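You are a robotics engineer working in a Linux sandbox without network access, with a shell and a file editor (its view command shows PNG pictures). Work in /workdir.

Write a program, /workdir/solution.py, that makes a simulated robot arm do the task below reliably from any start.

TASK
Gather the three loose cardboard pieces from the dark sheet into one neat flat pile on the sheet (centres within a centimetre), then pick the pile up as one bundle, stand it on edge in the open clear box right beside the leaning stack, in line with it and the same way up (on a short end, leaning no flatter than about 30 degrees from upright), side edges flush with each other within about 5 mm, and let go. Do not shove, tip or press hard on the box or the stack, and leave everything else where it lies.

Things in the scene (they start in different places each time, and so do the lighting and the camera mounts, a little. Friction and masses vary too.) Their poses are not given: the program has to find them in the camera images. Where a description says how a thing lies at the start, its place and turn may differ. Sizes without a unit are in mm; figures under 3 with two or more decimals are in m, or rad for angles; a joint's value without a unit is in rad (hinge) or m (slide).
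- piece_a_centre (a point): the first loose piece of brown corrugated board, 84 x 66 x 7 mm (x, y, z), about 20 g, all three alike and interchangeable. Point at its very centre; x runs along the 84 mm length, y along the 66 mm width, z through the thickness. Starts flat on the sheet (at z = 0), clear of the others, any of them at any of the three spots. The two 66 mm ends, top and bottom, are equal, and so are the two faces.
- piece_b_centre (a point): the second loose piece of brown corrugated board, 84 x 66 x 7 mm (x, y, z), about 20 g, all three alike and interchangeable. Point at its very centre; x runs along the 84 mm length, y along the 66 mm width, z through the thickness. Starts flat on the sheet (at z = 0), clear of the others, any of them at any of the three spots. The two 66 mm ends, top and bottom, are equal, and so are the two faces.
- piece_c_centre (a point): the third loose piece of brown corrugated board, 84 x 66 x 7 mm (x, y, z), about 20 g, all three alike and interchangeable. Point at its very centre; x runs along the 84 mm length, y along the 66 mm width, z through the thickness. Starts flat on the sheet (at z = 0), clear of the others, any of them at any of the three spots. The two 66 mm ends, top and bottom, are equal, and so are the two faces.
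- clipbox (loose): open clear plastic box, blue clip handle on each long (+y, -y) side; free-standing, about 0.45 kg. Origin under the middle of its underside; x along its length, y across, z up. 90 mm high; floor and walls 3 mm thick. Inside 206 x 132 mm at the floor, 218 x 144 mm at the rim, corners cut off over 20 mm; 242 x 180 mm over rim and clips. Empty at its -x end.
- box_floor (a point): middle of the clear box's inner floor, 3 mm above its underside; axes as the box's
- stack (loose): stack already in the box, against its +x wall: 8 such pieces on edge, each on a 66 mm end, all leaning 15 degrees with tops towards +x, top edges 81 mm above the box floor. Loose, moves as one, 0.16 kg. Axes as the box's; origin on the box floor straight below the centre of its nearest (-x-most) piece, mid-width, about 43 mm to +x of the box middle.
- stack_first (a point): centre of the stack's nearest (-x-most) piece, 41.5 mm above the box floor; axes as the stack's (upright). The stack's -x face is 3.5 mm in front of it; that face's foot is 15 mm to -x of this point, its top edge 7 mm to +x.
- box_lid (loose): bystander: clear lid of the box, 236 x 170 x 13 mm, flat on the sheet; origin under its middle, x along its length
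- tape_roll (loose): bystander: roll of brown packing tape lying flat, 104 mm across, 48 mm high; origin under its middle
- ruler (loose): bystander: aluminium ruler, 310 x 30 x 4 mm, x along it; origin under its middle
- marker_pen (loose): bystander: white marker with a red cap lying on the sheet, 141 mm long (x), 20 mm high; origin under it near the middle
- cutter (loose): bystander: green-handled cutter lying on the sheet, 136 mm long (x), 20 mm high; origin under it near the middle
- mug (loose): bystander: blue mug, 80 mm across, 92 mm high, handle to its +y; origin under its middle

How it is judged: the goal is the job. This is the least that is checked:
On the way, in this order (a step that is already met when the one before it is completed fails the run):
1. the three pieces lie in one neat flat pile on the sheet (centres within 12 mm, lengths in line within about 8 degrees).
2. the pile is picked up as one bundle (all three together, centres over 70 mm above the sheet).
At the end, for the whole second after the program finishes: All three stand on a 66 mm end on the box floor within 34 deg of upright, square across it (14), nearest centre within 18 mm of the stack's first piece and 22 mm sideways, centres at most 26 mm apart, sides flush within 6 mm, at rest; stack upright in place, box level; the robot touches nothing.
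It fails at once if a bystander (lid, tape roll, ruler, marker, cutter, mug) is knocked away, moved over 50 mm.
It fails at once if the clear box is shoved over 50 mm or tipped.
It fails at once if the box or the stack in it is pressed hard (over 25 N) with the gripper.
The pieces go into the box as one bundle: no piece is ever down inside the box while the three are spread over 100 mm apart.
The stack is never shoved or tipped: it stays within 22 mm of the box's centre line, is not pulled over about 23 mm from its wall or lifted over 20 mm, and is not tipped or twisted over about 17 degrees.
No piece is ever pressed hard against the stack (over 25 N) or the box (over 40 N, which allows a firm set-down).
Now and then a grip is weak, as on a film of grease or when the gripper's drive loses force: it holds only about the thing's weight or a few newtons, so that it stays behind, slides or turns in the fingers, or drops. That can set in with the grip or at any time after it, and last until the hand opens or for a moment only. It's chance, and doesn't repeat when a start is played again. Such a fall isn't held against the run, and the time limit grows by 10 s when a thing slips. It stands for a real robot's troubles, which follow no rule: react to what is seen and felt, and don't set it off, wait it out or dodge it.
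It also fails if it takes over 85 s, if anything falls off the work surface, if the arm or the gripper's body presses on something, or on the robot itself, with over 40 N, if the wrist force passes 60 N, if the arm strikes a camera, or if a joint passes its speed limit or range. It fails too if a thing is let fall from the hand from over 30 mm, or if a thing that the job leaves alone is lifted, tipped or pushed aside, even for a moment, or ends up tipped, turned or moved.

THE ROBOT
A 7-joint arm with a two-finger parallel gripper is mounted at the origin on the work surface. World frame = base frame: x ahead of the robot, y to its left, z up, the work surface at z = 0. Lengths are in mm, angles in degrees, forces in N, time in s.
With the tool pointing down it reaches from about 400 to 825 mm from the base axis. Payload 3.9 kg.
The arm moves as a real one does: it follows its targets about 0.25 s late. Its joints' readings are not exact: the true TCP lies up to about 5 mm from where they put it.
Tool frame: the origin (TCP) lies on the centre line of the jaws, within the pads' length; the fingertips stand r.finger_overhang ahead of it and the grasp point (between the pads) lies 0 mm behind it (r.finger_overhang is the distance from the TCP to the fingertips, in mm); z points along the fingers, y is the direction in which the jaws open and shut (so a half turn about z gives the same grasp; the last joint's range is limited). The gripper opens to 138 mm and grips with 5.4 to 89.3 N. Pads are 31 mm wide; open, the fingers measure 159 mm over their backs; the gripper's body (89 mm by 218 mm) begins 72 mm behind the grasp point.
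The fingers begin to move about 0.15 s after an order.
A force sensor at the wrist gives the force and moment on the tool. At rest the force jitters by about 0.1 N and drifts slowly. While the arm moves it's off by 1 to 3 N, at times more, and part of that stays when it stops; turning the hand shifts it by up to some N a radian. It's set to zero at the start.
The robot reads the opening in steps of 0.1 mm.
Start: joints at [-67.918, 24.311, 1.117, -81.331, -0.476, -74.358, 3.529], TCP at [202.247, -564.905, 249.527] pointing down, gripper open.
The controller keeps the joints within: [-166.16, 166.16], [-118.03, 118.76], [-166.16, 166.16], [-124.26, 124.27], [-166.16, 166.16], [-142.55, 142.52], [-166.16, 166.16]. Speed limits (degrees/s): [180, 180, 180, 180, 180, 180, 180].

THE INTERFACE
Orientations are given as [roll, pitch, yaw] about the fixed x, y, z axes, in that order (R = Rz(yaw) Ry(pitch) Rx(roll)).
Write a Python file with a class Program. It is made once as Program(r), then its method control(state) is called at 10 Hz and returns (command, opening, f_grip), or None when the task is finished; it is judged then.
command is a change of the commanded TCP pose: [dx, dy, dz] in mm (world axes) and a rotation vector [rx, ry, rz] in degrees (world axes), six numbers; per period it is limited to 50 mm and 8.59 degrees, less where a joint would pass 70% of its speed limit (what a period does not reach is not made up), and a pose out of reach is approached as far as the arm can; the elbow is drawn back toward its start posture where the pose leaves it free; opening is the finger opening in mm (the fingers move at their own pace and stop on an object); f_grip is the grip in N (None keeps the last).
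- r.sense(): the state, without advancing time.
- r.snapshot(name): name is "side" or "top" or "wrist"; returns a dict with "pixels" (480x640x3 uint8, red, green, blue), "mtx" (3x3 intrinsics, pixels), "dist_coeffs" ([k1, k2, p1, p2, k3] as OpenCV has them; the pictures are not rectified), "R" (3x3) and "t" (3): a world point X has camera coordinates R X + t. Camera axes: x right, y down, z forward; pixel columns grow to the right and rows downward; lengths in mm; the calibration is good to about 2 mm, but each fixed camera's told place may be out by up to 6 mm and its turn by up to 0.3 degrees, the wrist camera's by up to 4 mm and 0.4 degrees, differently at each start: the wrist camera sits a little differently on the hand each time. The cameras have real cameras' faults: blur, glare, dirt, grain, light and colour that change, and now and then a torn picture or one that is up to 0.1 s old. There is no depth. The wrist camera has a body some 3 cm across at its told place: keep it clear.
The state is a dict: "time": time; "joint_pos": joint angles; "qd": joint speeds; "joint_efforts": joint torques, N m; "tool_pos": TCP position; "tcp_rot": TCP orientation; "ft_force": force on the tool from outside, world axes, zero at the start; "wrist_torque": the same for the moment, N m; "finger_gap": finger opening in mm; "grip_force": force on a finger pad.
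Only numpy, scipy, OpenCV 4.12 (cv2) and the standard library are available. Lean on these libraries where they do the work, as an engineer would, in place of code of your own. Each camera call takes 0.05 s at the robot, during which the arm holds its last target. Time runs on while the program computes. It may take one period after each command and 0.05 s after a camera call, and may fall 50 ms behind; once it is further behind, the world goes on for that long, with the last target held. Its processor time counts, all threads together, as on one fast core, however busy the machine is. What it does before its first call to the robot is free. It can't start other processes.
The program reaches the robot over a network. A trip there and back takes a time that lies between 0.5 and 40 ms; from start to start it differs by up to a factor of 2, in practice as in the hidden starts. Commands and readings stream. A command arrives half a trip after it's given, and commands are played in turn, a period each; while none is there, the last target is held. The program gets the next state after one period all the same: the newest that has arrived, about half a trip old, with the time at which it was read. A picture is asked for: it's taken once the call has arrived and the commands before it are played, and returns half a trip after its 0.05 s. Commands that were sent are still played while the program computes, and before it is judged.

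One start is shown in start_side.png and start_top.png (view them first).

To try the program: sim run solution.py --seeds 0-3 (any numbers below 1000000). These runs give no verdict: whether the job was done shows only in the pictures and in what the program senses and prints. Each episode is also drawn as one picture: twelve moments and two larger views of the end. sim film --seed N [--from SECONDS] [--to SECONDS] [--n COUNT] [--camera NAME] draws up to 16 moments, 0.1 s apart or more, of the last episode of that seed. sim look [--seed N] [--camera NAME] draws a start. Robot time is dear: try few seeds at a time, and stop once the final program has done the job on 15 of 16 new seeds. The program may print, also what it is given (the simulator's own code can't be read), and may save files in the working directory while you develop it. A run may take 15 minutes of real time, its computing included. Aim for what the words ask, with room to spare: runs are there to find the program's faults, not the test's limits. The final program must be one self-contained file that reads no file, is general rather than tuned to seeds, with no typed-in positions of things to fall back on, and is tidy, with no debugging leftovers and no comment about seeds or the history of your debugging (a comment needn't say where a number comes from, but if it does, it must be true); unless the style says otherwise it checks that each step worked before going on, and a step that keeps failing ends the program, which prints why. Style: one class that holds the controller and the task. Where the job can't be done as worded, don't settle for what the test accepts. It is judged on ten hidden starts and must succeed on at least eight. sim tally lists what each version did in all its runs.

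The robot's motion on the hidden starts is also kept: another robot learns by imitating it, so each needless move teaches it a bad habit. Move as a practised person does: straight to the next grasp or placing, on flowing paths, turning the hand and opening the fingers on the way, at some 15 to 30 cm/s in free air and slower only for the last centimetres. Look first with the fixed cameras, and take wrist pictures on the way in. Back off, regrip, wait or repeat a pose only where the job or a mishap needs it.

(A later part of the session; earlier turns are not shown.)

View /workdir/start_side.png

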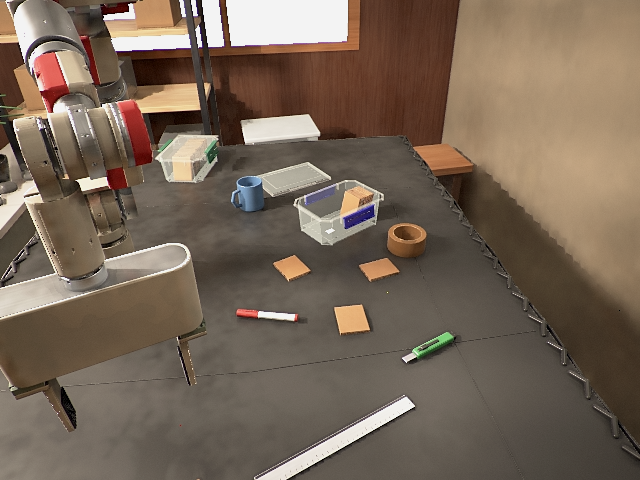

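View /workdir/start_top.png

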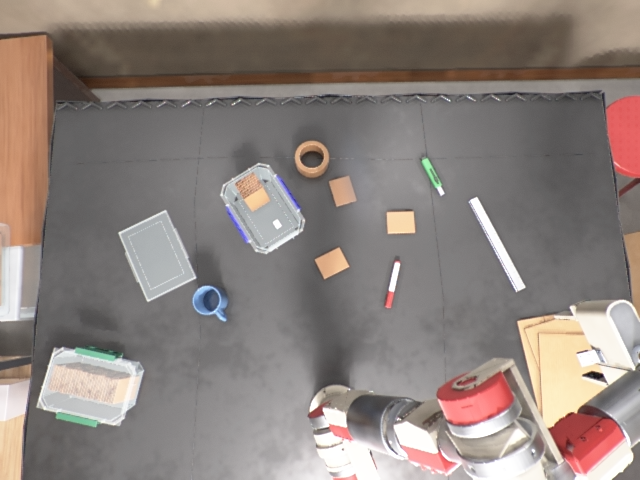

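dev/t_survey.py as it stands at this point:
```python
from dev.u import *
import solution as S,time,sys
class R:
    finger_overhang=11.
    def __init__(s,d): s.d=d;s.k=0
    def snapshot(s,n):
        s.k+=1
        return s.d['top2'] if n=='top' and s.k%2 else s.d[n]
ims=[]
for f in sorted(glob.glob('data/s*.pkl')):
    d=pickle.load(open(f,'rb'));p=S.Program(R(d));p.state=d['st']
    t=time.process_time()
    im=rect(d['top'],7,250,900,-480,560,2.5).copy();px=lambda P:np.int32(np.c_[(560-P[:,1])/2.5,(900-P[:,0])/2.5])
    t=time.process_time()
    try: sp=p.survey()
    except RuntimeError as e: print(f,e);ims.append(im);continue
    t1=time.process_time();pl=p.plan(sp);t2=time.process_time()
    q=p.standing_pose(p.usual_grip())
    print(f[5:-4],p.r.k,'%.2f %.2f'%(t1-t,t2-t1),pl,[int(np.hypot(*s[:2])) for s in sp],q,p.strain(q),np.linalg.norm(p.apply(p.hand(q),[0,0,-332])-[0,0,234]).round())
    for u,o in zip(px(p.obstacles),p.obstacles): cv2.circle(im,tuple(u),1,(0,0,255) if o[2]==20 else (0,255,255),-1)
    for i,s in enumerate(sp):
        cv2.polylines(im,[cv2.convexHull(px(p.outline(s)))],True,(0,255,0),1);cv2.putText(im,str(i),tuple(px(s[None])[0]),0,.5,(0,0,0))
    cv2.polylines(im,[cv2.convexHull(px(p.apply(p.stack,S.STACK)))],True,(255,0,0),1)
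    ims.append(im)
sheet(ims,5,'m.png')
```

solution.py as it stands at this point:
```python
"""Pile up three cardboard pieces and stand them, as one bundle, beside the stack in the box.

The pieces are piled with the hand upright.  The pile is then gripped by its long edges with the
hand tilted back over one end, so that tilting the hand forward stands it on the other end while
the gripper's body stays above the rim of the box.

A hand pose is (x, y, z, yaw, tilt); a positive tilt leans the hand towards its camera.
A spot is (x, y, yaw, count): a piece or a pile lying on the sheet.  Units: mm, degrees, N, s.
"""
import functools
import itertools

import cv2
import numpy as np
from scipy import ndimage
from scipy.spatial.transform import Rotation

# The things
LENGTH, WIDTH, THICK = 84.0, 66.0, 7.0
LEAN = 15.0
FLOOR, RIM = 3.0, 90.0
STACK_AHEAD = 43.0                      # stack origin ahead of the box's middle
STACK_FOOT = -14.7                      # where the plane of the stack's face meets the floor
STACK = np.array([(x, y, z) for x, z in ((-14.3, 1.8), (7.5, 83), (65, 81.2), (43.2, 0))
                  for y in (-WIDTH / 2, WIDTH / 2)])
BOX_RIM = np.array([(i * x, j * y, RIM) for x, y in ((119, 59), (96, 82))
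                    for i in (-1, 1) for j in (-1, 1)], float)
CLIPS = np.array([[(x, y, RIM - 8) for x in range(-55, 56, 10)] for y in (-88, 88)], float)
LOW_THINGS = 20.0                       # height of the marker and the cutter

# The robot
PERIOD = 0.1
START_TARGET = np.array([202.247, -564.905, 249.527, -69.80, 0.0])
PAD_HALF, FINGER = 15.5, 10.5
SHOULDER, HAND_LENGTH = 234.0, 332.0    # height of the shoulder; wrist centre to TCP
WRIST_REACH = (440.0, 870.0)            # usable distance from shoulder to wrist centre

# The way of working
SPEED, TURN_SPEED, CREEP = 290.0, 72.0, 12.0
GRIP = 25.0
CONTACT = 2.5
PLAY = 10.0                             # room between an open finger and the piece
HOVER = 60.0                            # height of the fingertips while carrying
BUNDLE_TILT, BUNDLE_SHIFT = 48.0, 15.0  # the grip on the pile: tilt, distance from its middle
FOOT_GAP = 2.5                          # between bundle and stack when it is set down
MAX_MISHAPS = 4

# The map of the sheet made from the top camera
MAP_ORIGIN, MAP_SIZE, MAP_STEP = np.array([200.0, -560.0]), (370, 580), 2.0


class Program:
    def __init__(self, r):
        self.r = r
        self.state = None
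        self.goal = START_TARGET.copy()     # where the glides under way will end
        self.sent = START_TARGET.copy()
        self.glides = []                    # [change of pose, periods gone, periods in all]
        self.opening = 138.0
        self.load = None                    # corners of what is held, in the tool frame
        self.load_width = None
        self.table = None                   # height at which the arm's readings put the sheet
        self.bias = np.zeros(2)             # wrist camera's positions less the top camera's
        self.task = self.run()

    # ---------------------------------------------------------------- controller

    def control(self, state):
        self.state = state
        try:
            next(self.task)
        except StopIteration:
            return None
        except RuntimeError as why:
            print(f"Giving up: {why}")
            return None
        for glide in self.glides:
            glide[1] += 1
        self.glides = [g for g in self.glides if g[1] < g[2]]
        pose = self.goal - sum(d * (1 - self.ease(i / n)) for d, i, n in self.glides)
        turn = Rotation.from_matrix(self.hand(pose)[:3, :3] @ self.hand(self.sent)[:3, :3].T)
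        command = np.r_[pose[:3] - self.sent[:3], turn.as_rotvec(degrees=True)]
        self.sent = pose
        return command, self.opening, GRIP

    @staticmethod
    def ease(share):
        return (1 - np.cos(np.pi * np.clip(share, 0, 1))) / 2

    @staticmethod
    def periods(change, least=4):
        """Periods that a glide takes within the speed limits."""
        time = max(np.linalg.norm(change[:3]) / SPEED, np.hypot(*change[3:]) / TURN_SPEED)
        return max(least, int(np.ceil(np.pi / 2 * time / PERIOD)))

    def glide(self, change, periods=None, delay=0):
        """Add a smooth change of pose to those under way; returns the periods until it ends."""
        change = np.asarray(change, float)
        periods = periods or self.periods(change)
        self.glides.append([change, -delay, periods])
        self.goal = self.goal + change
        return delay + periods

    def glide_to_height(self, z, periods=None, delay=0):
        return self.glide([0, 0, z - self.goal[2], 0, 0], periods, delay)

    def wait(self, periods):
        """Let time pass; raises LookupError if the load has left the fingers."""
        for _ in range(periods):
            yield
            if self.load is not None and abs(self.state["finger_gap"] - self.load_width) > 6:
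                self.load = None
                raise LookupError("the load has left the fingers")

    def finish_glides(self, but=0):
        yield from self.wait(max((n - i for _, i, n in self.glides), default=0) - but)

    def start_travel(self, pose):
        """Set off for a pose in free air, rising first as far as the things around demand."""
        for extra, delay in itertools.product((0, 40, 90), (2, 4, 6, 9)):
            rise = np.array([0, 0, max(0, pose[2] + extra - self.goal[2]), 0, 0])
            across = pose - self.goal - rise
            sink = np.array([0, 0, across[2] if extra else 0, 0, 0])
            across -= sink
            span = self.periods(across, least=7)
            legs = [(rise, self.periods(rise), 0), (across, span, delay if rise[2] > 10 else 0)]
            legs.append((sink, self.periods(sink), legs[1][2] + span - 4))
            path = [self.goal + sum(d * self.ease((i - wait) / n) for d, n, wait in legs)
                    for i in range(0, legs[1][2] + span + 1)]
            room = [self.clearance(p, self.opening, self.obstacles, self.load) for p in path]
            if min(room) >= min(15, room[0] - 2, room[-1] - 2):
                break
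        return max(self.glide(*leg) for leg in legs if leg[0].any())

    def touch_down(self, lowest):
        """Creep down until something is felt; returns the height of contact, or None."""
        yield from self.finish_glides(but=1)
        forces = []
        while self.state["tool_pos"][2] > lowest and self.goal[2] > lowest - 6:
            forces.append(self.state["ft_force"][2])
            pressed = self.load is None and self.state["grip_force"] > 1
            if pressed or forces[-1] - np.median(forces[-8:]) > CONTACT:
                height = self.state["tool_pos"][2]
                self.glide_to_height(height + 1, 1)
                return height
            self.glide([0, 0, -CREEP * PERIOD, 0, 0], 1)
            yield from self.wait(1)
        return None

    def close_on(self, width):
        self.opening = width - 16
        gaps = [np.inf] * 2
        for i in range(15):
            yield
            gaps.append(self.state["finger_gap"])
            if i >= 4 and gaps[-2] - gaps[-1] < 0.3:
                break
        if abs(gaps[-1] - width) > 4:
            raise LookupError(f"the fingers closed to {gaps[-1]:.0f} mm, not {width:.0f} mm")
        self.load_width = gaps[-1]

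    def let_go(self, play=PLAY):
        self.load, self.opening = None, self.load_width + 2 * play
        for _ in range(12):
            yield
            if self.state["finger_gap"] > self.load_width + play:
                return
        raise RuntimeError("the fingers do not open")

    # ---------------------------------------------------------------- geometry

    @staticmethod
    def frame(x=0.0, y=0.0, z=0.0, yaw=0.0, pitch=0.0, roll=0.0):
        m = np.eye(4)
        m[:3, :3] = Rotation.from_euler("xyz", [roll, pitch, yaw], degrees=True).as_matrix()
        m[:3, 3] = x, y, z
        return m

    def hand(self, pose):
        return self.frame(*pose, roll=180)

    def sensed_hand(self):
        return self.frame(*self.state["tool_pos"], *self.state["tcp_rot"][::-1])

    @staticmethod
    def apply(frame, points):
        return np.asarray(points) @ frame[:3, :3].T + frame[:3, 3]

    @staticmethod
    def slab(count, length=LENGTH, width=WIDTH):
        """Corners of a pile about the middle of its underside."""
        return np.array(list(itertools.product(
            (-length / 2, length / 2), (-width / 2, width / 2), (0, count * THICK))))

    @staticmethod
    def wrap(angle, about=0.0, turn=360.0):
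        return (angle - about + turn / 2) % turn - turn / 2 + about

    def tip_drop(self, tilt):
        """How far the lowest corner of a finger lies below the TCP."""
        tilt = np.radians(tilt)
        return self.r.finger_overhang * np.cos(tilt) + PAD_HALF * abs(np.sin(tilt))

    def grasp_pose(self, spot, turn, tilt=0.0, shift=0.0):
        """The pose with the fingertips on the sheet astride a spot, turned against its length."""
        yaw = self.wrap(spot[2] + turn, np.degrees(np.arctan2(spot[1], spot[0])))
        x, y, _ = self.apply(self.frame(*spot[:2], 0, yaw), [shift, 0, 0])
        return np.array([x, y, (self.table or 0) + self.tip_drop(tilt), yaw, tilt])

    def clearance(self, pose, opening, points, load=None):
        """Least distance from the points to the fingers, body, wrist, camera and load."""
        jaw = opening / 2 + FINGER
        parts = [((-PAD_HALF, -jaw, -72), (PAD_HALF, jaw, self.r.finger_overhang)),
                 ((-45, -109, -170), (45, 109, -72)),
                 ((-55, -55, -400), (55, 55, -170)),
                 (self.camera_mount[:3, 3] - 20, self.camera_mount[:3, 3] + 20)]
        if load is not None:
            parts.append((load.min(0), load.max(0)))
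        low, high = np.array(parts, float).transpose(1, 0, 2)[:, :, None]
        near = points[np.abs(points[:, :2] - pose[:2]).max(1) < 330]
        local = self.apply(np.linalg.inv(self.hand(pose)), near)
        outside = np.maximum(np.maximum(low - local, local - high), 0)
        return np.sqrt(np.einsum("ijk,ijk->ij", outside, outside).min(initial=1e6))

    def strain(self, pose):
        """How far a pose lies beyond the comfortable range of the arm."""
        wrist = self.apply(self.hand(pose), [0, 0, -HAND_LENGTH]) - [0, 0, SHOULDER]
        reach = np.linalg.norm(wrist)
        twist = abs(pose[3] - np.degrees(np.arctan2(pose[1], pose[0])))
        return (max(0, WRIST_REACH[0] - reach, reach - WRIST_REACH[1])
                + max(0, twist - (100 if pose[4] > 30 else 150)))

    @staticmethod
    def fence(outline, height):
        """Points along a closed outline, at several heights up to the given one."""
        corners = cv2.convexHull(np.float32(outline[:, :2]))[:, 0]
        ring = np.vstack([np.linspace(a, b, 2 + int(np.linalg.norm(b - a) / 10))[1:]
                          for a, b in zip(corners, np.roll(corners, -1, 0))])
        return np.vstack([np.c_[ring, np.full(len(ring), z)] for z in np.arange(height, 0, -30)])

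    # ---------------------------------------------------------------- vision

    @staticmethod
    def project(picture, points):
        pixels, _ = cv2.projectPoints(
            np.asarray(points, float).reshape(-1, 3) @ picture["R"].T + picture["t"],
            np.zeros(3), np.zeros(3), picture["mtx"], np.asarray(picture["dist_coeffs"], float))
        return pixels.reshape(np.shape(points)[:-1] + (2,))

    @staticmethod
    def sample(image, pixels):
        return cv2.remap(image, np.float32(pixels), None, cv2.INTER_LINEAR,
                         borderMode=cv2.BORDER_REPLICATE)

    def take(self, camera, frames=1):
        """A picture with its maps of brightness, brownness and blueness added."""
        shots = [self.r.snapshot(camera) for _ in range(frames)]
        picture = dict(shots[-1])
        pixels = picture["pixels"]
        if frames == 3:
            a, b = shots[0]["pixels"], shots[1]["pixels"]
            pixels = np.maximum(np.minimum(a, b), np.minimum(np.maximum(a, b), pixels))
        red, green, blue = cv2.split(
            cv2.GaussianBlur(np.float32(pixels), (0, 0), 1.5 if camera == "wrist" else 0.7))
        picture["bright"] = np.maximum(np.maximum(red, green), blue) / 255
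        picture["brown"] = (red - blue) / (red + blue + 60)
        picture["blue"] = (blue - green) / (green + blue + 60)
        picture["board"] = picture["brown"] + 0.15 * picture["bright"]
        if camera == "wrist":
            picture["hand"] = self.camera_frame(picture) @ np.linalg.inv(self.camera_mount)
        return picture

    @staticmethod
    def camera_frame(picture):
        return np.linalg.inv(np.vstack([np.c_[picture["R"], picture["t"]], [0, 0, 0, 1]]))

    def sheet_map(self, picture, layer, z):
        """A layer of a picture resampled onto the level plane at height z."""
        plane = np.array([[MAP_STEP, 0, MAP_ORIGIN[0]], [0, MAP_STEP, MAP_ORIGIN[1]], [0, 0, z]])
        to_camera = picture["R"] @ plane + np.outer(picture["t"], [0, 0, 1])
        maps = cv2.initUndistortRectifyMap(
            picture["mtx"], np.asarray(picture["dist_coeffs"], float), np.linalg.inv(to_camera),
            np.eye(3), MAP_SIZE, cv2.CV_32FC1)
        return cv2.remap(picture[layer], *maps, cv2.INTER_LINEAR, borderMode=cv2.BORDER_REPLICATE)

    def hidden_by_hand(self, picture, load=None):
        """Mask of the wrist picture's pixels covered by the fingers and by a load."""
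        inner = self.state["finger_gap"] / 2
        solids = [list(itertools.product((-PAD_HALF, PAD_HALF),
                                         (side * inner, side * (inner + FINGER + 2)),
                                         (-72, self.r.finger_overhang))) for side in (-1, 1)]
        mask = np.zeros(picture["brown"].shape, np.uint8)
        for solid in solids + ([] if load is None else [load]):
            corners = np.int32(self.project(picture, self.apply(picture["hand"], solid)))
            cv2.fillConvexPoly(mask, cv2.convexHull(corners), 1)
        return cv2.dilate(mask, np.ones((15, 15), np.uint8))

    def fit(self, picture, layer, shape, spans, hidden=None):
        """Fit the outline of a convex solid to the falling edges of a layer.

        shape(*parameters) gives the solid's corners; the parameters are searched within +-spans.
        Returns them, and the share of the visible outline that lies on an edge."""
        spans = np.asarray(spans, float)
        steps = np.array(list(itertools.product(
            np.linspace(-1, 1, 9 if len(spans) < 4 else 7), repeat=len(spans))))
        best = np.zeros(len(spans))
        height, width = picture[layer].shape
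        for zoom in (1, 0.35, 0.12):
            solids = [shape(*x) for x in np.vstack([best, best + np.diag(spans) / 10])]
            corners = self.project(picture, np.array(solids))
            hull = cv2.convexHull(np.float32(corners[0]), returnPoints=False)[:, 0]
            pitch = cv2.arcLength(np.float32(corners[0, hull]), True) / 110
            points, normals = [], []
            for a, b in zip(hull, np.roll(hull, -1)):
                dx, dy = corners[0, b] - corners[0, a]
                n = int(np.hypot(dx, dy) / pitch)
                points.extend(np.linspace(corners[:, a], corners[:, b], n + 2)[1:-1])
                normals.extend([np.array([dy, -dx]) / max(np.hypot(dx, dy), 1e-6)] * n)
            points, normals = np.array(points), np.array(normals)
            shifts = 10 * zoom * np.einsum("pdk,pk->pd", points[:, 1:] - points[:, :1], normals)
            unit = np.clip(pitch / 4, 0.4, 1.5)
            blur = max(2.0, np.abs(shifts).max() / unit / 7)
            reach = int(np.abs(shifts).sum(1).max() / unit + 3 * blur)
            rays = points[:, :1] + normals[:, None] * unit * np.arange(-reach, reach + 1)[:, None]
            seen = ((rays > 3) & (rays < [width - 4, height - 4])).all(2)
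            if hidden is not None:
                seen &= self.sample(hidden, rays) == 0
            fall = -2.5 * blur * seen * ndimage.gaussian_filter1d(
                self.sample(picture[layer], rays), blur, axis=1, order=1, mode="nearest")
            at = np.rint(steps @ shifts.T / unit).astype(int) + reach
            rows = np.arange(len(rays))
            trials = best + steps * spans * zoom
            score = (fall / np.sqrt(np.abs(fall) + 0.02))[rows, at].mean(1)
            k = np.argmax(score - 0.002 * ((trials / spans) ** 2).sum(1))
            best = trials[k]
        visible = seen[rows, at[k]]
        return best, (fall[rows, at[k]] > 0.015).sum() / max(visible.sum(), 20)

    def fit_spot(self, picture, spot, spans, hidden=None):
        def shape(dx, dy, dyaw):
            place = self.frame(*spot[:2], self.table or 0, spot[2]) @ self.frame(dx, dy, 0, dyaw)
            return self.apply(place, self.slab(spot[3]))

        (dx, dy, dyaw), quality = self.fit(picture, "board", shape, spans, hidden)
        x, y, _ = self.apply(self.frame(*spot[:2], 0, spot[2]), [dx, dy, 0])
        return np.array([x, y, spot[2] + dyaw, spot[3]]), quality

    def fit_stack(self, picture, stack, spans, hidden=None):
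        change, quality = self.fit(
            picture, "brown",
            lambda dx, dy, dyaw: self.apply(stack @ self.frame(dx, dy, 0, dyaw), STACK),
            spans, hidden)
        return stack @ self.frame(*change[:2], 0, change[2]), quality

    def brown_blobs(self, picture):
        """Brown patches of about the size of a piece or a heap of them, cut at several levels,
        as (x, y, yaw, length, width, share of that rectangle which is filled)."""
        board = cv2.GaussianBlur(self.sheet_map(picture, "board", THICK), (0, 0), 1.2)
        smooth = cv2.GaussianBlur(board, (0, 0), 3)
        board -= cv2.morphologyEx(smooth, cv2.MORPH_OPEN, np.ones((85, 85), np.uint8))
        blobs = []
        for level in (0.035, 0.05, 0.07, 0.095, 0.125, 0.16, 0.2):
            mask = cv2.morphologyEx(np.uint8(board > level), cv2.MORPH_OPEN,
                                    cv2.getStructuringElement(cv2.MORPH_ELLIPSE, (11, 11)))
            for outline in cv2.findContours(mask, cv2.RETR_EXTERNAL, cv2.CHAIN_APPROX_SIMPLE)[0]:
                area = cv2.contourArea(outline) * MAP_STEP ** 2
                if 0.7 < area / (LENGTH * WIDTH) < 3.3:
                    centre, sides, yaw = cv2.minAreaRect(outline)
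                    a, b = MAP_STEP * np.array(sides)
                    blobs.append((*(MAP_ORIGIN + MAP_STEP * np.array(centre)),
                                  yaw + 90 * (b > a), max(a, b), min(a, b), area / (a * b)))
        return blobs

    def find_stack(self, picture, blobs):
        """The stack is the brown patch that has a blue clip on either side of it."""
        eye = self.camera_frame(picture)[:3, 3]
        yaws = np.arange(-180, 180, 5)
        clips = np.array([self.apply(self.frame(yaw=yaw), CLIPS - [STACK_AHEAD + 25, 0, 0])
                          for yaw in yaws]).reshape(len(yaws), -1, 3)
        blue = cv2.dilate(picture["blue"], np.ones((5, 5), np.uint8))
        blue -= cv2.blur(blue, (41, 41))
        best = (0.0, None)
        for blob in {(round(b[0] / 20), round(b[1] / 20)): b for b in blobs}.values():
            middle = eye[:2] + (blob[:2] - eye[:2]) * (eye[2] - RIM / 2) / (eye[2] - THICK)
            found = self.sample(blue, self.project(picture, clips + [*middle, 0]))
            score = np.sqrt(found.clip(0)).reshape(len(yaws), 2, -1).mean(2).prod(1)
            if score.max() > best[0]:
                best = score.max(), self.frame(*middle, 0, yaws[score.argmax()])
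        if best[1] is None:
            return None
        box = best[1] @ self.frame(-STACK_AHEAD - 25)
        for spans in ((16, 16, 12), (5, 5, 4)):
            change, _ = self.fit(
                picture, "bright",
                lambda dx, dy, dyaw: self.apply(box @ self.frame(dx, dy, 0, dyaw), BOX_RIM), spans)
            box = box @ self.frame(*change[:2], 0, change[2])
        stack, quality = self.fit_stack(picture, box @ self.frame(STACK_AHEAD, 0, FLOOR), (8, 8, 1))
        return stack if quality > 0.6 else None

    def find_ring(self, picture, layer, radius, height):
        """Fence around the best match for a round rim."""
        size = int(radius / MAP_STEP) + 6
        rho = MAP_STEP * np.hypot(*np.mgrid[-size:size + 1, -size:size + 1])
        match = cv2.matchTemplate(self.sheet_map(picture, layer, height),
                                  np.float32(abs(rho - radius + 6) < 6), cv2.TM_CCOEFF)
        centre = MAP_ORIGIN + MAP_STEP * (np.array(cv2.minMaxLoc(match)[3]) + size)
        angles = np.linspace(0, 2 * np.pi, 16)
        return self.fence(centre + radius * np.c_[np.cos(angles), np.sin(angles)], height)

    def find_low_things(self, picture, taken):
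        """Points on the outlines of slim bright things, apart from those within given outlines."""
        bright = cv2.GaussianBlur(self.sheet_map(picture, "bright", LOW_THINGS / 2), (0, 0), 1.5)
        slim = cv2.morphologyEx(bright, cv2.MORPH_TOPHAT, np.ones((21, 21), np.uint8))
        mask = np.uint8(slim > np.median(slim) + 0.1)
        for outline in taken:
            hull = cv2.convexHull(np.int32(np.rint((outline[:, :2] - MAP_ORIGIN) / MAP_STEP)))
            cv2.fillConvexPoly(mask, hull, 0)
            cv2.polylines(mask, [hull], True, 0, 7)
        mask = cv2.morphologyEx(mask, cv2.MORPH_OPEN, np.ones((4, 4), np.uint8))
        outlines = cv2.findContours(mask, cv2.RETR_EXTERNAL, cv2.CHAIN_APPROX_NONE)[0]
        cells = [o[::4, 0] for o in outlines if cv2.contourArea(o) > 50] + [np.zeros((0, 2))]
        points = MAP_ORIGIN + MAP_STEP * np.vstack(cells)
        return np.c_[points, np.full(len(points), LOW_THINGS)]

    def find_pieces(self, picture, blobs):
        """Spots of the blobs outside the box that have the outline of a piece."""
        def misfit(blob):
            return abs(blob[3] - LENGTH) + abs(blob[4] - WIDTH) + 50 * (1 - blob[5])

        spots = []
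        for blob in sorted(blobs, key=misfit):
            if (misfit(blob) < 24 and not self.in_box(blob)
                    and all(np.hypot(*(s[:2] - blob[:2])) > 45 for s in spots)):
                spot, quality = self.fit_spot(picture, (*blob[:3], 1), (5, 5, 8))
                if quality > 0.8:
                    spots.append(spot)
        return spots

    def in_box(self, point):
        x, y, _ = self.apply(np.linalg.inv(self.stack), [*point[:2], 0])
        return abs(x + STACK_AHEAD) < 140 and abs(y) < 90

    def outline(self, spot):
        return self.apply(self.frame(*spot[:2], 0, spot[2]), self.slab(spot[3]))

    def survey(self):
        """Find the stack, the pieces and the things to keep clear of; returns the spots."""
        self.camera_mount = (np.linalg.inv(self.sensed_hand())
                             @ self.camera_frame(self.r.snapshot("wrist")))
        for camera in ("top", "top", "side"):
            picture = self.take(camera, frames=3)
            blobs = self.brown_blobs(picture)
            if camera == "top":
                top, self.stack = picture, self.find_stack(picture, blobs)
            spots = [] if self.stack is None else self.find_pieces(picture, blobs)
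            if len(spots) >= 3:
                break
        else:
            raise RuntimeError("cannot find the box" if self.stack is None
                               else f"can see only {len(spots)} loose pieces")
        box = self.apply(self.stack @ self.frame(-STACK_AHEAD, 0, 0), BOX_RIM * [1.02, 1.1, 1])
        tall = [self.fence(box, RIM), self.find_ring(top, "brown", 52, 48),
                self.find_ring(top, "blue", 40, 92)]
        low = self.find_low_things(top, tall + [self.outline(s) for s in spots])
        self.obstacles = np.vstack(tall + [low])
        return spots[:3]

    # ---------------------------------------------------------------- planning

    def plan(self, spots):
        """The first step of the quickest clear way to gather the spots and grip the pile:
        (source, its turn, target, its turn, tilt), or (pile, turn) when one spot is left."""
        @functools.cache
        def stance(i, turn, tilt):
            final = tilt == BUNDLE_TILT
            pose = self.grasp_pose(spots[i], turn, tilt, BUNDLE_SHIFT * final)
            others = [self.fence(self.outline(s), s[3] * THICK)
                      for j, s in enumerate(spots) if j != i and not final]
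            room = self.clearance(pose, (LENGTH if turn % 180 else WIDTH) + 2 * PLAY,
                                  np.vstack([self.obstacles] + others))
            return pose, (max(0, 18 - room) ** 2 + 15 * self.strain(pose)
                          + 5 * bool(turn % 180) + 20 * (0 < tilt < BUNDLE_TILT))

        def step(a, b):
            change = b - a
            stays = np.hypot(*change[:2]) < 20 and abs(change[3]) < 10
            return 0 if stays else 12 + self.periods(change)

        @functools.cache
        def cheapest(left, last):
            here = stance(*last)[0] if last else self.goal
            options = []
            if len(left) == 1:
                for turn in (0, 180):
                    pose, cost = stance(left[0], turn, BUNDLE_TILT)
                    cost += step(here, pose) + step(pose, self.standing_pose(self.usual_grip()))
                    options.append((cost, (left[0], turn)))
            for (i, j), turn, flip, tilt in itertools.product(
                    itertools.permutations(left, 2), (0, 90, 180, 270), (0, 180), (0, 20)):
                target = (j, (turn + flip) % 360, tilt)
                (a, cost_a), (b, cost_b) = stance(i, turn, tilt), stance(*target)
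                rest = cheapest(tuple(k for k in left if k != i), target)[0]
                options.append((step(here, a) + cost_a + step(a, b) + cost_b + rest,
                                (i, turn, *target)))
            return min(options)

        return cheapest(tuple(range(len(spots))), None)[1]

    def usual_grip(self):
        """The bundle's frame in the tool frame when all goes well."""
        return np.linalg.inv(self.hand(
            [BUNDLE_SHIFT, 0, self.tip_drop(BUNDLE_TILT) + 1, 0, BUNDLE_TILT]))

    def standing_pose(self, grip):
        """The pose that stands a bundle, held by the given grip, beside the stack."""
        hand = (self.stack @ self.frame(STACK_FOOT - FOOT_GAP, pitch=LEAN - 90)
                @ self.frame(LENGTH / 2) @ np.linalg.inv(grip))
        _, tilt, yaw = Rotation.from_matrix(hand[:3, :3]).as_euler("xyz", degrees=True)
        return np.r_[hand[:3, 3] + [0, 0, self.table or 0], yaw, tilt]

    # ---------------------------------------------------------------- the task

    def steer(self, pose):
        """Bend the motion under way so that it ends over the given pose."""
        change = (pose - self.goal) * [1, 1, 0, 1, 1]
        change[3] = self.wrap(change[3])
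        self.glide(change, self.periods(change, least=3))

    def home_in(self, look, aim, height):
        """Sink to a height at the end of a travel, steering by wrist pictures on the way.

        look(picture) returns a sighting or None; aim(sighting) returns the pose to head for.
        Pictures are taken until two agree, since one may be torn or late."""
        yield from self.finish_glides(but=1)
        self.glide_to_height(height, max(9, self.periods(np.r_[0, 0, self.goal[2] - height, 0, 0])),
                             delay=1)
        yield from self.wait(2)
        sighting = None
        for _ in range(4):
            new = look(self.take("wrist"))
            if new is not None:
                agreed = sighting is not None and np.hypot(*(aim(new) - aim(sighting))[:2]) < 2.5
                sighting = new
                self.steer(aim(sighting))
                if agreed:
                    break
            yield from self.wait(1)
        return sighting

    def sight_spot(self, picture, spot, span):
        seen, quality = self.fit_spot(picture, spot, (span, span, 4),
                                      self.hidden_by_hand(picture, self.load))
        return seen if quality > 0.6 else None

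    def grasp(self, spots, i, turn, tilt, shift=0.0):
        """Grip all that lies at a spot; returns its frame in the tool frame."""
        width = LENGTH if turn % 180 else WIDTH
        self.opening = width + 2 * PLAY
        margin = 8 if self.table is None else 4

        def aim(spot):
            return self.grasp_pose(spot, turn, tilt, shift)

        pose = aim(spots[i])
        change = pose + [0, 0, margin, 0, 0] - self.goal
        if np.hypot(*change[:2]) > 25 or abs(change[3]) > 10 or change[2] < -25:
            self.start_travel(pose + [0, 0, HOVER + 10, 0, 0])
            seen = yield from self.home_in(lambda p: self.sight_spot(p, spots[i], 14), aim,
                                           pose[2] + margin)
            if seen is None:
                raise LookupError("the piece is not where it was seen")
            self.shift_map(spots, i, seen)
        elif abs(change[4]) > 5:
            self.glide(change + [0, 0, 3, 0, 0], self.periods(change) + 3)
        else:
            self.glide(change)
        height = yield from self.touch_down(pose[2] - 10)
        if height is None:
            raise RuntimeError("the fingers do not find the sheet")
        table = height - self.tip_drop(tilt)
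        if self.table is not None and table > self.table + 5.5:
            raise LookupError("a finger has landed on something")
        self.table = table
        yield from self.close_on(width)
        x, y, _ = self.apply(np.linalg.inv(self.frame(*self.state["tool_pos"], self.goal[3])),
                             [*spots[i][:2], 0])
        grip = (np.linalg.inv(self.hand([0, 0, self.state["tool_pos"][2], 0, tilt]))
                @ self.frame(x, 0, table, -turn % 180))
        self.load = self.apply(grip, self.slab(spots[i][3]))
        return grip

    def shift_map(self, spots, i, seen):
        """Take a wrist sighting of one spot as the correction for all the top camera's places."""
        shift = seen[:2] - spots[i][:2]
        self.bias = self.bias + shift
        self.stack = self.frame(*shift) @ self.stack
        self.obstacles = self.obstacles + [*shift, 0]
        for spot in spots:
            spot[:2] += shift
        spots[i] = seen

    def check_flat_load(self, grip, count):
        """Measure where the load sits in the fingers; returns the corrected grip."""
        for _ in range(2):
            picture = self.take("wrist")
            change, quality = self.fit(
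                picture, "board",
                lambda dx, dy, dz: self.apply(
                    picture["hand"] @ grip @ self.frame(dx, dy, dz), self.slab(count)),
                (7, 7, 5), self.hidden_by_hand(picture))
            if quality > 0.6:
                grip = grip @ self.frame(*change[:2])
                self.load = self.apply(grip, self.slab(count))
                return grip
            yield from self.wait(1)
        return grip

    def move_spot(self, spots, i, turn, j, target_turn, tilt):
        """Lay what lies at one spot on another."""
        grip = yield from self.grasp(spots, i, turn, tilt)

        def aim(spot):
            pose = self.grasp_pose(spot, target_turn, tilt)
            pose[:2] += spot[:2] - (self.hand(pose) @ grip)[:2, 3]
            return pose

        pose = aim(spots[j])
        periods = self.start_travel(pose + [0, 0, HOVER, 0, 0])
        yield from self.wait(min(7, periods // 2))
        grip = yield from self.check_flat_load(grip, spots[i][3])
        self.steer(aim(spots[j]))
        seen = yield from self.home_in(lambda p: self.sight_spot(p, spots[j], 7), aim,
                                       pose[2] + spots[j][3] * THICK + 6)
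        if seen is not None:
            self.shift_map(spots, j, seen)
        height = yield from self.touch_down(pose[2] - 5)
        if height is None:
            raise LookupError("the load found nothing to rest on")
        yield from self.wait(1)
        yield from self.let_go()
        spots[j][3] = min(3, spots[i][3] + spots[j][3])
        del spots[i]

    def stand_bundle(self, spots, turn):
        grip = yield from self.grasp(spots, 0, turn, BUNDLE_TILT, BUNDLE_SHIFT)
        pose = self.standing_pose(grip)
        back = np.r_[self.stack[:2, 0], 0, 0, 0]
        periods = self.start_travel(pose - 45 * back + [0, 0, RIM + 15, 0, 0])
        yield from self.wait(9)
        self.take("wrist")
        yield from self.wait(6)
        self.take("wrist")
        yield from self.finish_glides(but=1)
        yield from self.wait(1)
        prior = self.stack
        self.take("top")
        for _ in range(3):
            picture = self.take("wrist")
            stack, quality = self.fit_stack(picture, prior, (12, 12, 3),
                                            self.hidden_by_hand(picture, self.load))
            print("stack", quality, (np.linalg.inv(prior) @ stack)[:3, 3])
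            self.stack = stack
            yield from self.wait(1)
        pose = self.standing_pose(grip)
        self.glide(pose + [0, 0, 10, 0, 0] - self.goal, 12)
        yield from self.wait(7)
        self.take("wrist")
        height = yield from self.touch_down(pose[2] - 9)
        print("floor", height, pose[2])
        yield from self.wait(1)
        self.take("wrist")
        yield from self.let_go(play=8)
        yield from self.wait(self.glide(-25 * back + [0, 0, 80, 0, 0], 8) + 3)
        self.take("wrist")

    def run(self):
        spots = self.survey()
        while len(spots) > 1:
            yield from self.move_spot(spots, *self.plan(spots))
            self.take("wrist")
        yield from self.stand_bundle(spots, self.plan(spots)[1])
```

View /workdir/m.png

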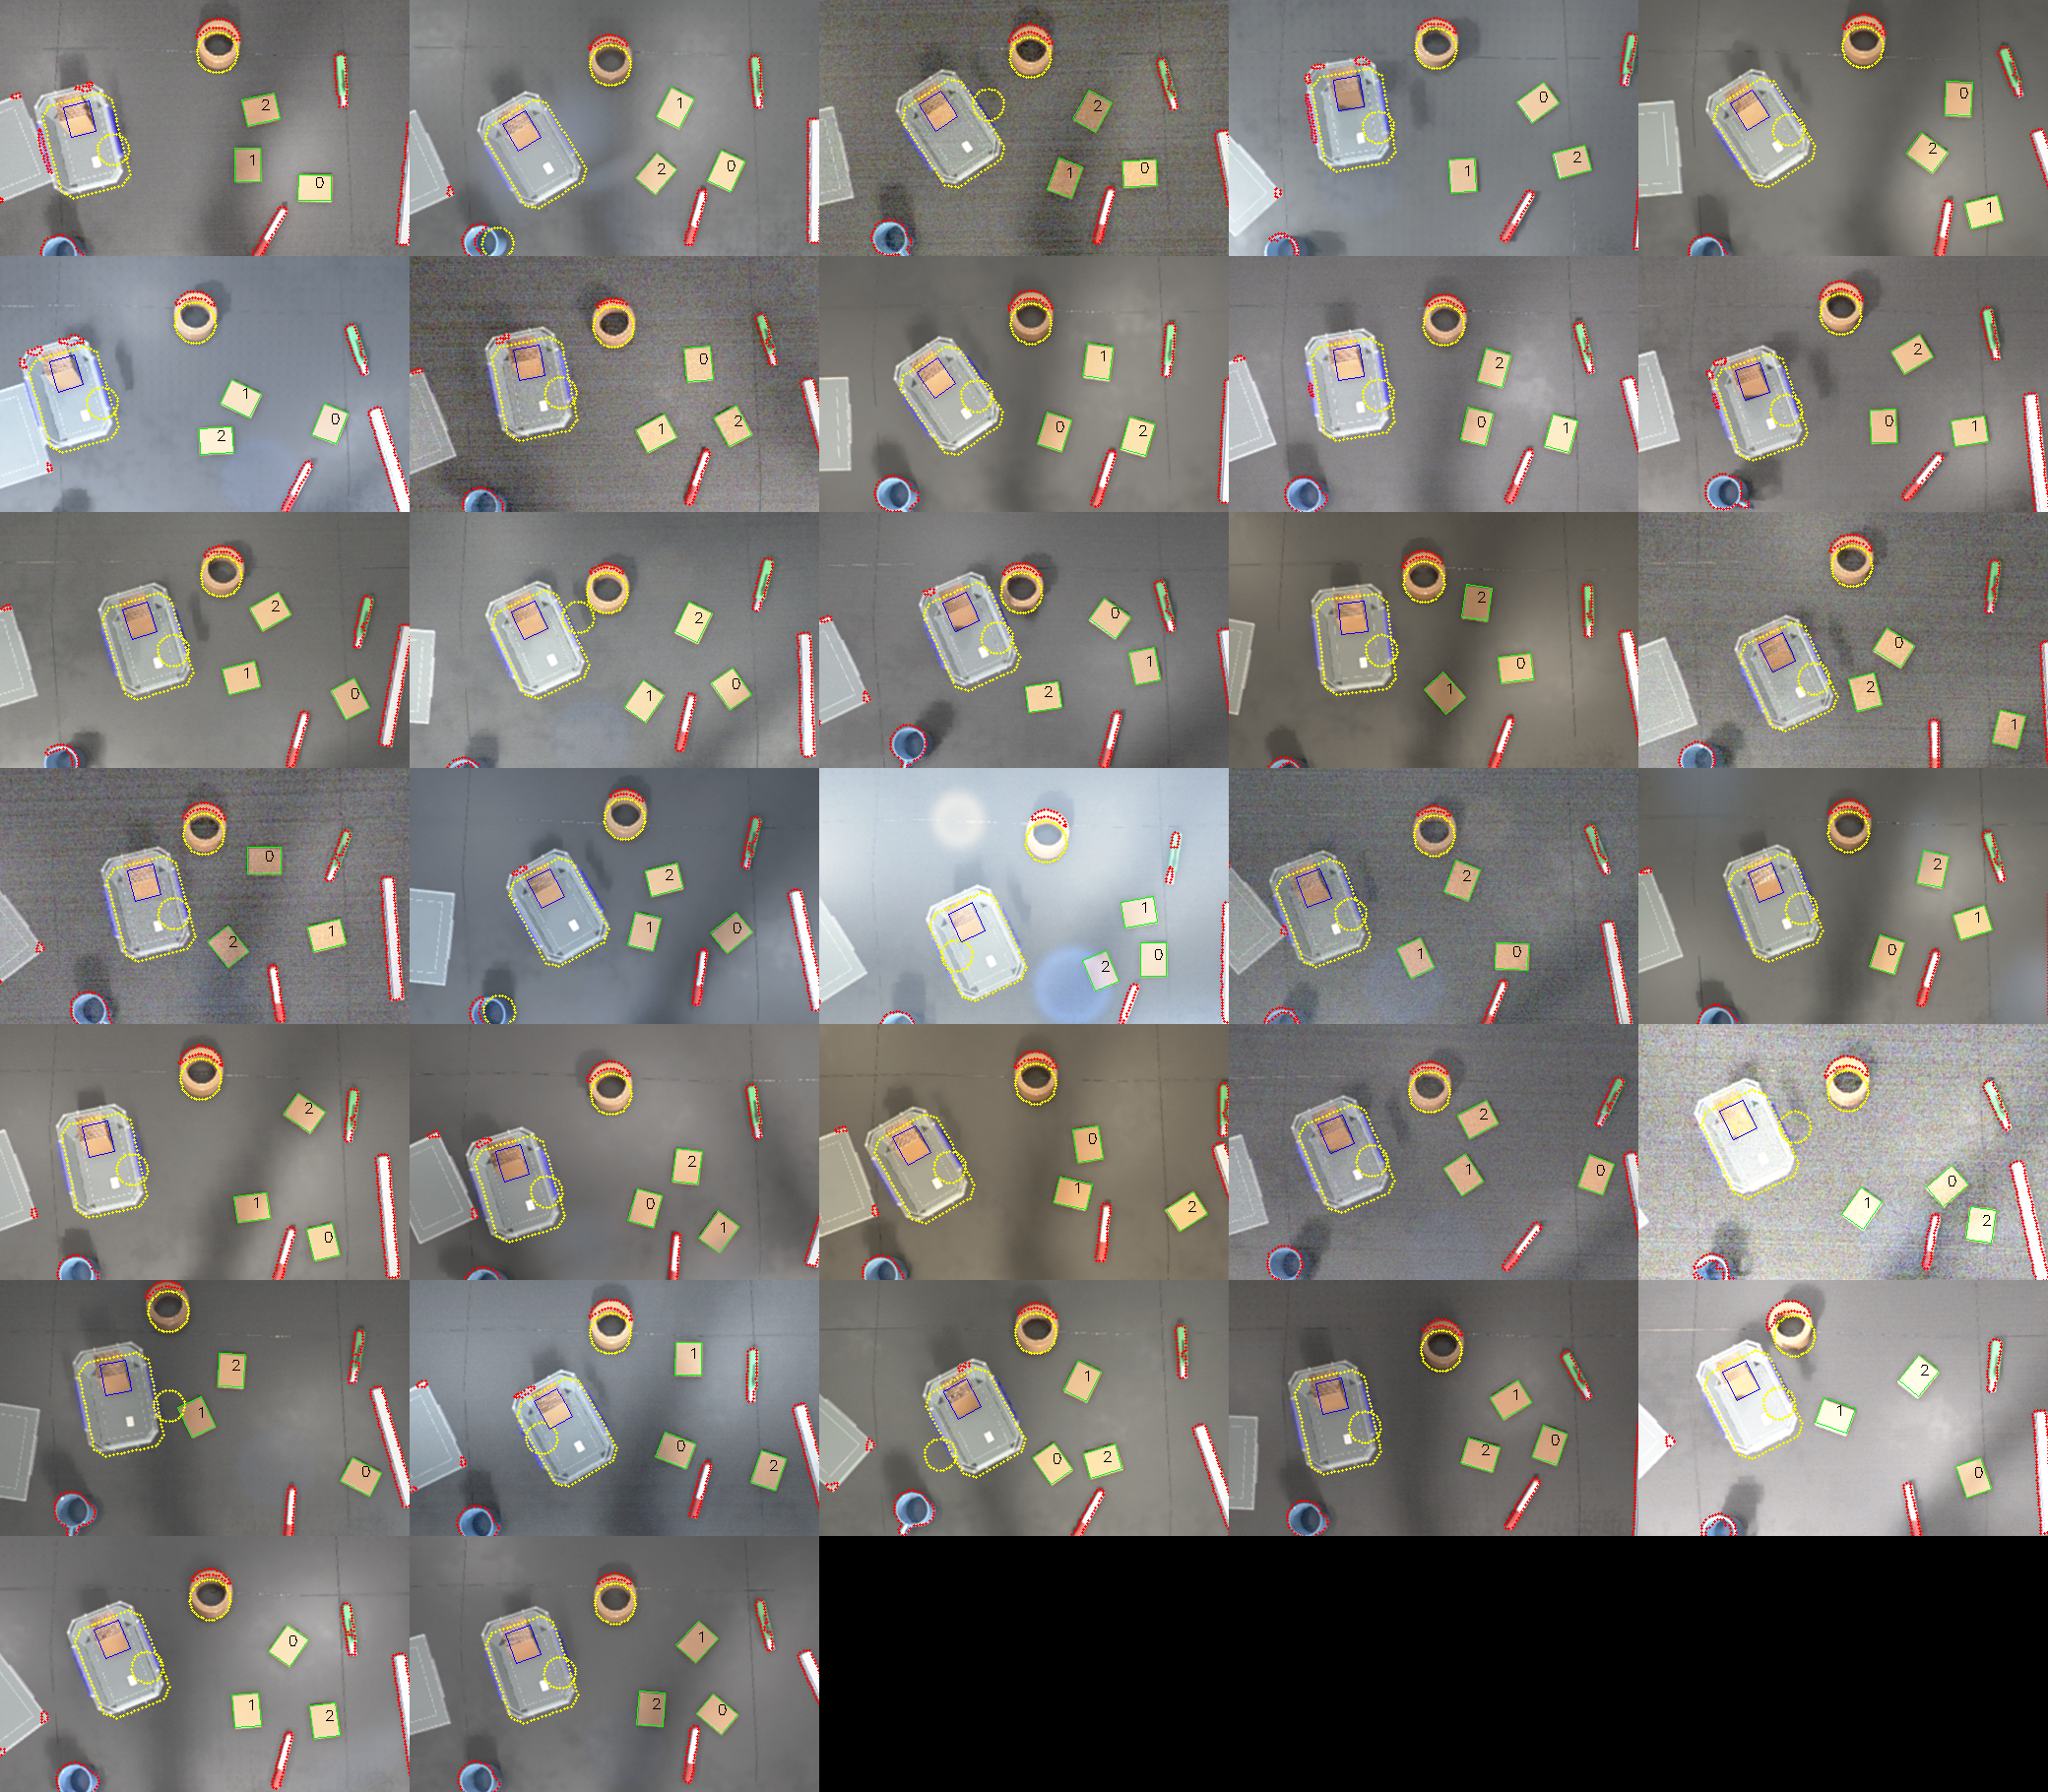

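```bash
cd /workdir; python3 - <<'E'
s=open('solution.py').read()
def rep(a,b,n=1):
    global s
    assert s.count(a)>=1,a
    s=s.replace(a,b)
rep("-69.80","-70.3")
rep('''SHOULDER, HAND_LENGTH = 234.0, 332.0    # height of the shoulder; wrist centre to TCP
WRIST_REACH = (440.0, 870.0)            # usable distance from shoulder to wrist centre
''','''SHOULDER, UPPER_ARM, FOREARM = 234.0, 502.0, 406.0
HAND_LENGTH, HAND_OFFSET = 332.0, 41.4  # from the wrist joint to the TCP: along, and aside
WRIST_REACH = (440.0, 870.0)            # usable distance from shoulder to wrist joint
''')
rep('''BUNDLE_TILT, BUNDLE_SHIFT = 48.0, 15.0  # the grip on the pile: tilt, distance from its middle
''','''BUNDLE_TILTS = (48, 58)                 # least and greatest tilt of the grip on the pile
BUNDLE_SHIFT = 15.0                     # distance of that grip from the pile's middle
''')
rep("np.array([200.0, -560.0]), (370, 580)","np.array([160.0, -560.0]), (390, 580)")
rep('''        wrist = self.apply(self.hand(pose), [0, 0, -HAND_LENGTH]) - [0, 0, SHOULDER]
        reach = np.linalg.norm(wrist)
''','''        hand = self.hand(pose)
        wrist = behind = self.apply(hand, [0, 0, -HAND_LENGTH]) - [0, 0, SHOULDER]
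        for _ in range(4):                  # the wrist joint's axis depends on the forearm's slope
            reach = np.linalg.norm(wrist)
            left = np.array([-wrist[1], wrist[0], 0]) / np.hypot(*wrist[:2])
            bend = np.arccos(np.clip(
                (reach ** 2 + FOREARM ** 2 - UPPER_ARM ** 2) / (2 * reach * FOREARM), -1, 1))
            axis = np.cross(Rotation.from_rotvec(bend * left).apply(wrist), hand[:3, 2])
            wrist = behind + HAND_OFFSET * np.sign(axis @ left) * axis / np.linalg.norm(axis)
''')
rep('''        picture["board"] =''','''        picture["teal"] = (np.minimum(green, blue) - red) / (red + blue + 60)
        picture["board"] =''')
rep('self.find_ring(top, "blue", 40, 92)','self.find_ring(top, "teal", 40, 92)')
rep('''    def usual_grip(self):''','''    def choose_bundle_grip(self):
        """A box near the base needs a more upright hand: tilt the grip, then lean the bundle."""
        for tilt in range(BUNDLE_TILTS[0], BUNDLE_TILTS[1] + 10):
            self.bundle_tilt = min(tilt, BUNDLE_TILTS[1])
            self.lean = LEAN + tilt - self.bundle_tilt
            if self.strain(self.standing_pose(self.usual_grip()) - [0, 0, 6, 0, 0]) == 0:
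                return

    def usual_grip(self):''')
rep("BUNDLE_TILT)","self.bundle_tilt)");rep("BUNDLE_TILT]","self.bundle_tilt]");rep("BUNDLE_TILT,","self.bundle_tilt,");rep("== BUNDLE_TILT\n","== self.bundle_tilt\n")
rep("hand = (self.stack @ self.frame(STACK_FOOT - FOOT_GAP, pitch=LEAN - 90)","gap = FOOT_GAP + LENGTH * np.radians(self.lean - LEAN)\n        hand = (self.stack @ self.frame(STACK_FOOT - gap, pitch=self.lean - 90)")
rep("        spots = self.survey()\n","        spots = self.survey()\n        self.choose_bundle_grip()\n")
open('solution.py','w').write(s)
E
sed -i 's/t1=time.process_time();pl/t1=time.process_time();p.choose_bundle_grip();pl/; s/q,p.strain(q),/q,p.bundle_tilt,p.lean,p.strain(q),/' dev/t_survey.py
OMP_NUM_THREADS=1 python3 -m dev.t_survey | awk '{print}' | grep -v ' 48 15.0 '
cat > dev/tail.py <<'E'


import pickle, zlib, sys, time
np.set_printoptions(precision=1, suppress=True, linewidth=150)
_Base = Program
class Program(_Base):
    def __init__(s, r):
        super().__init__(r); s.L=[]; s.P=[]; s.id=None
    def say(s,*a): print('%.1f'%s.state['time'],*a)
    def take(s, camera, frames=1):
        p=super().take(camera,frames)
        if s.id is None: s.id=zlib.crc32(p['t'].tobytes())%10000; print('ID',s.id)
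        q={k:p[k] for k in('pixels','mtx','dist_coeffs','R','t','hand') if k in p}
        q.update(cam=camera,st=s.state,fits=[],by=sys._getframe(1).f_code.co_name,load=s.load,stack=getattr(s,'stack',None),table=s.table); s.P.append(q); p['log']=q
        return p
    def fit(s,picture,layer,shape,spans,hidden=None,**k):
        x,q=super().fit(picture,layer,shape,spans,hidden,**k)
        picture['log']['fits'].append((shape(*x),shape(*(0*x)),x,q))
        return x,q
    def plan(s,spots):
        p=super().plan(spots); s.say('plan',p,*spots); return p
    def touch_down(s,*a,**k):
        h=yield from super().touch_down(*a,**k)
        s.say('touch',h and round(h,1),'table',s.table and round(s.table,1),'err',(s.state['tool_pos']-s.goal[:3])[:2]); return h
    def control(s,st):
        out=None
        try:
            out=super().control(st)
            s.L.append((st,s.sent.copy(),s.opening,s.load is not None))
            return out
        finally:
            if out is None:
                pickle.dump((s.L,s.P),open(f'/workdir/data/r{s.id}.pkl','wb'))
E
cat > dev/run.sh <<'E'
cd /workdir; cat solution.py dev/tail.py > dev/logged.py; sim run dev/logged.py --seeds $1
E
cat > dev/show.py <<'E'
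from dev.u import *
import sys
L,P=pickle.load(open(f'data/r{sys.argv[1]}.pkl','rb'))
a,b=(float(sys.argv[2]),float(sys.argv[3])) if len(sys.argv)>3 else (0.1,99)
ims=[]
for c in P:
    if not a<=c['st']['time']<=b: continue
    im=c['pixels'][...,::-1].copy()
    cv2.putText(im,'%s %.1f'%(c['by'],c['st']['time']),(5,25),0,.8,(0,0,255),2)
    for i,(v,v0,x,q) in enumerate(c['fits']):
        cv2.polylines(im,[cv2.convexHull(np.int32(np.rint(proj(c,v))))],True,(0,160,0),1,16)
        if c['cam']=='wrist':cv2.putText(im,'%s %.2f'%(np.round(x,1),q),(5,55+28*i),0,.8,(255,0,0),2)
    ims.append(cv2.resize(im,(480,360),interpolation=cv2.INTER_AREA))
sheet(ims,5,sys.argv[4] if len(sys.argv)>4 else 'm.png')
E
bash dev/run.sh 0-2
```

```text
s_1146373654 4 0.07 0.05 (1, 180, 2, 180, 0) [472, 535, 665] [536.29 254.38  63.22  18.75 -25.  ] 50 15.0 0 473.0
s_1568068959 4 0.07 0.05 (1, 90, 2, 270, 0) [563, 516, 443] [500.17 186.79  63.24  24.91 -20.  ] 55 15.0 0 444.0
s_1841890934 4 0.07 0.05 (2, 180, 0, 180, 0) [674, 546, 446] [562.86 182.17  63.21  14.72 -26.  ] 49 15.0 0 464.0
s_1963704593 4 0.07 0.05 (1, 180, 0, 180, 0) [503, 589, 414] [463.48 164.99  63.4   24.88 -13.  ] 58 19.0 0 445.0
s_2788075375 4 0.07 0.05 (1, 180, 2, 180, 0) [434, 434, 557] [501.38 285.66  63.23  16.58 -23.  ] 52 15.0 0 471.0
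seed 0: stopped at 3.54 s: the program stopped with an error, or used up its computing time (3.54 s, 0.08 s of it while the program computed)
  peaks (forces smoothed over 0.04 s; joint_speed as a share of its limit): {'wrist_N': 1.52, 'joint_speed': 0.13}
  printed:
    Traceback (most recent call last):
      File "/workdir/dev/logged.py", line 729, in control
        out=super().control(st)
      File "/workdir/dev/logged.py", line 73, in control
        next(self.task)
        ~~~~^^^^^^^^^^^
      File "/workdir/dev/logged.py", line 699, in run
        yield from self.move_spot(spots, *self.plan(spots))
      File "/workdir/dev/logged.py", line 639, in move_spot
        grip = yield from self.grasp(spots, i, turn, tilt)
               ^^^^^^^^^^^^^^^^^^^^^^^^^^^^^^^^^^^^^^^^^^^
      File "/workdir/dev/logged.py", line 590, in grasp
        raise LookupError("the piece is not where it was seen")
    LookupError: the piece is not where it was seen
    ID 1861
    0.0 plan (0, 180, 2, 180, 0) [ 465.8 -244.2  154.8    1. ] [458.7 -65.9 139.9   1. ] [ 625.  -114.3  152.8    1. ]
seed 1: ran (24.5 s, 0.07 s of it while the program computed)
  peaks (forces smoothed over 0.04 s; joint_speed as a share of its limit): {'wrist_N': 18.42, 'joint_speed': 0.42}
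  printed:
    ID 4546
    0.0 plan (2, 180, 0, 180, 0) [ 640.4 -225.1  125.8    1. ] [454.8 -34.3   3.5   1. ] [ 489.5 -312.4  104.3    1. ]
    4.5 touch 11.6 table None err [ 0.2 -0.1]
    8.0 touch 18.7 table 0.6 err [ 0.2 -0. ]
    8.4 plan (0, 180, 1, 0, 0) [ 649.3 -229.5  125.6    2. ] [463.7 -38.7   3.5   1. ]
    9.3 touch 11.7 table 0.6 err [-0.1  0. ]
    13.4 touch 18.5 table 0.7 err [-0.3  0. ]
    13.8 plan (0, 0) [458.7 -39.    3.5   3. ]
    16.2 touch 18.5 table 0.7 err [-0.4 -0. ]
    stack 1.0 [-2.3  1.   0. ]
    stack 1.0 [-3.  1.  0.]
    stack 1.0 [-2.6  0.7  0. ]
    21.6 touch 61.2 table -0.3 err [0.3 0.2]
    floor 61.18475029312488 62.14164221316686
seed 2: ran (24.87 s, 0.08 s of it while the program computed)
  peaks (forces smoothed over 0.04 s; joint_speed as a share of its limit): {'wrist_N': 15.57, 'joint_speed': 0.35}
  printed:
    ID 4610
    0.0 plan (0, 180, 2, 180, 0) [ 458.6 -254.5   94.6    1. ] [446.7 -63.8 159.1   1. ] [ 618.2 -133.1  153.     1. ]
    4.5 touch 11.5 table None err [ 0.2 -0.1]
    8.3 touch 18.6 table 0.5 err [-0.   0.2]
    8.7 plan (1, 180, 0, 180, 0) [437.9 -61.4 159.1   1. ] [ 609.3 -130.6  152.     2. ]
    9.6 touch 11.7 table 0.5 err [ 0.8 -0.1]
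    13.1 touch 18.4 table 0.7 err [ 0.3 -0. ]
    13.5 plan (0, 180) [438.4 -63.  159.2   3. ]
    16.0 touch 18.2 table 0.7 err [-0.5  1.8]
    stack 1.0 [-0.4 -1.   0. ]
    stack 1.0 [-1.6 -1.4  0. ]
    stack 1.0 [-1.4 -1.   0. ]
    22.0 touch 58.9 table -0.7 err [2.5 0.9]
    floor 58.90229741406772 61.031763747596926
seed 0 drawn, picture: /workdir/pics/film_36_0.png
seed 1 drawn, picture: /workdir/pics/film_36_1.png
seed 2 drawn, picture: /workdir/pics/film_36_2.png
3 run
```

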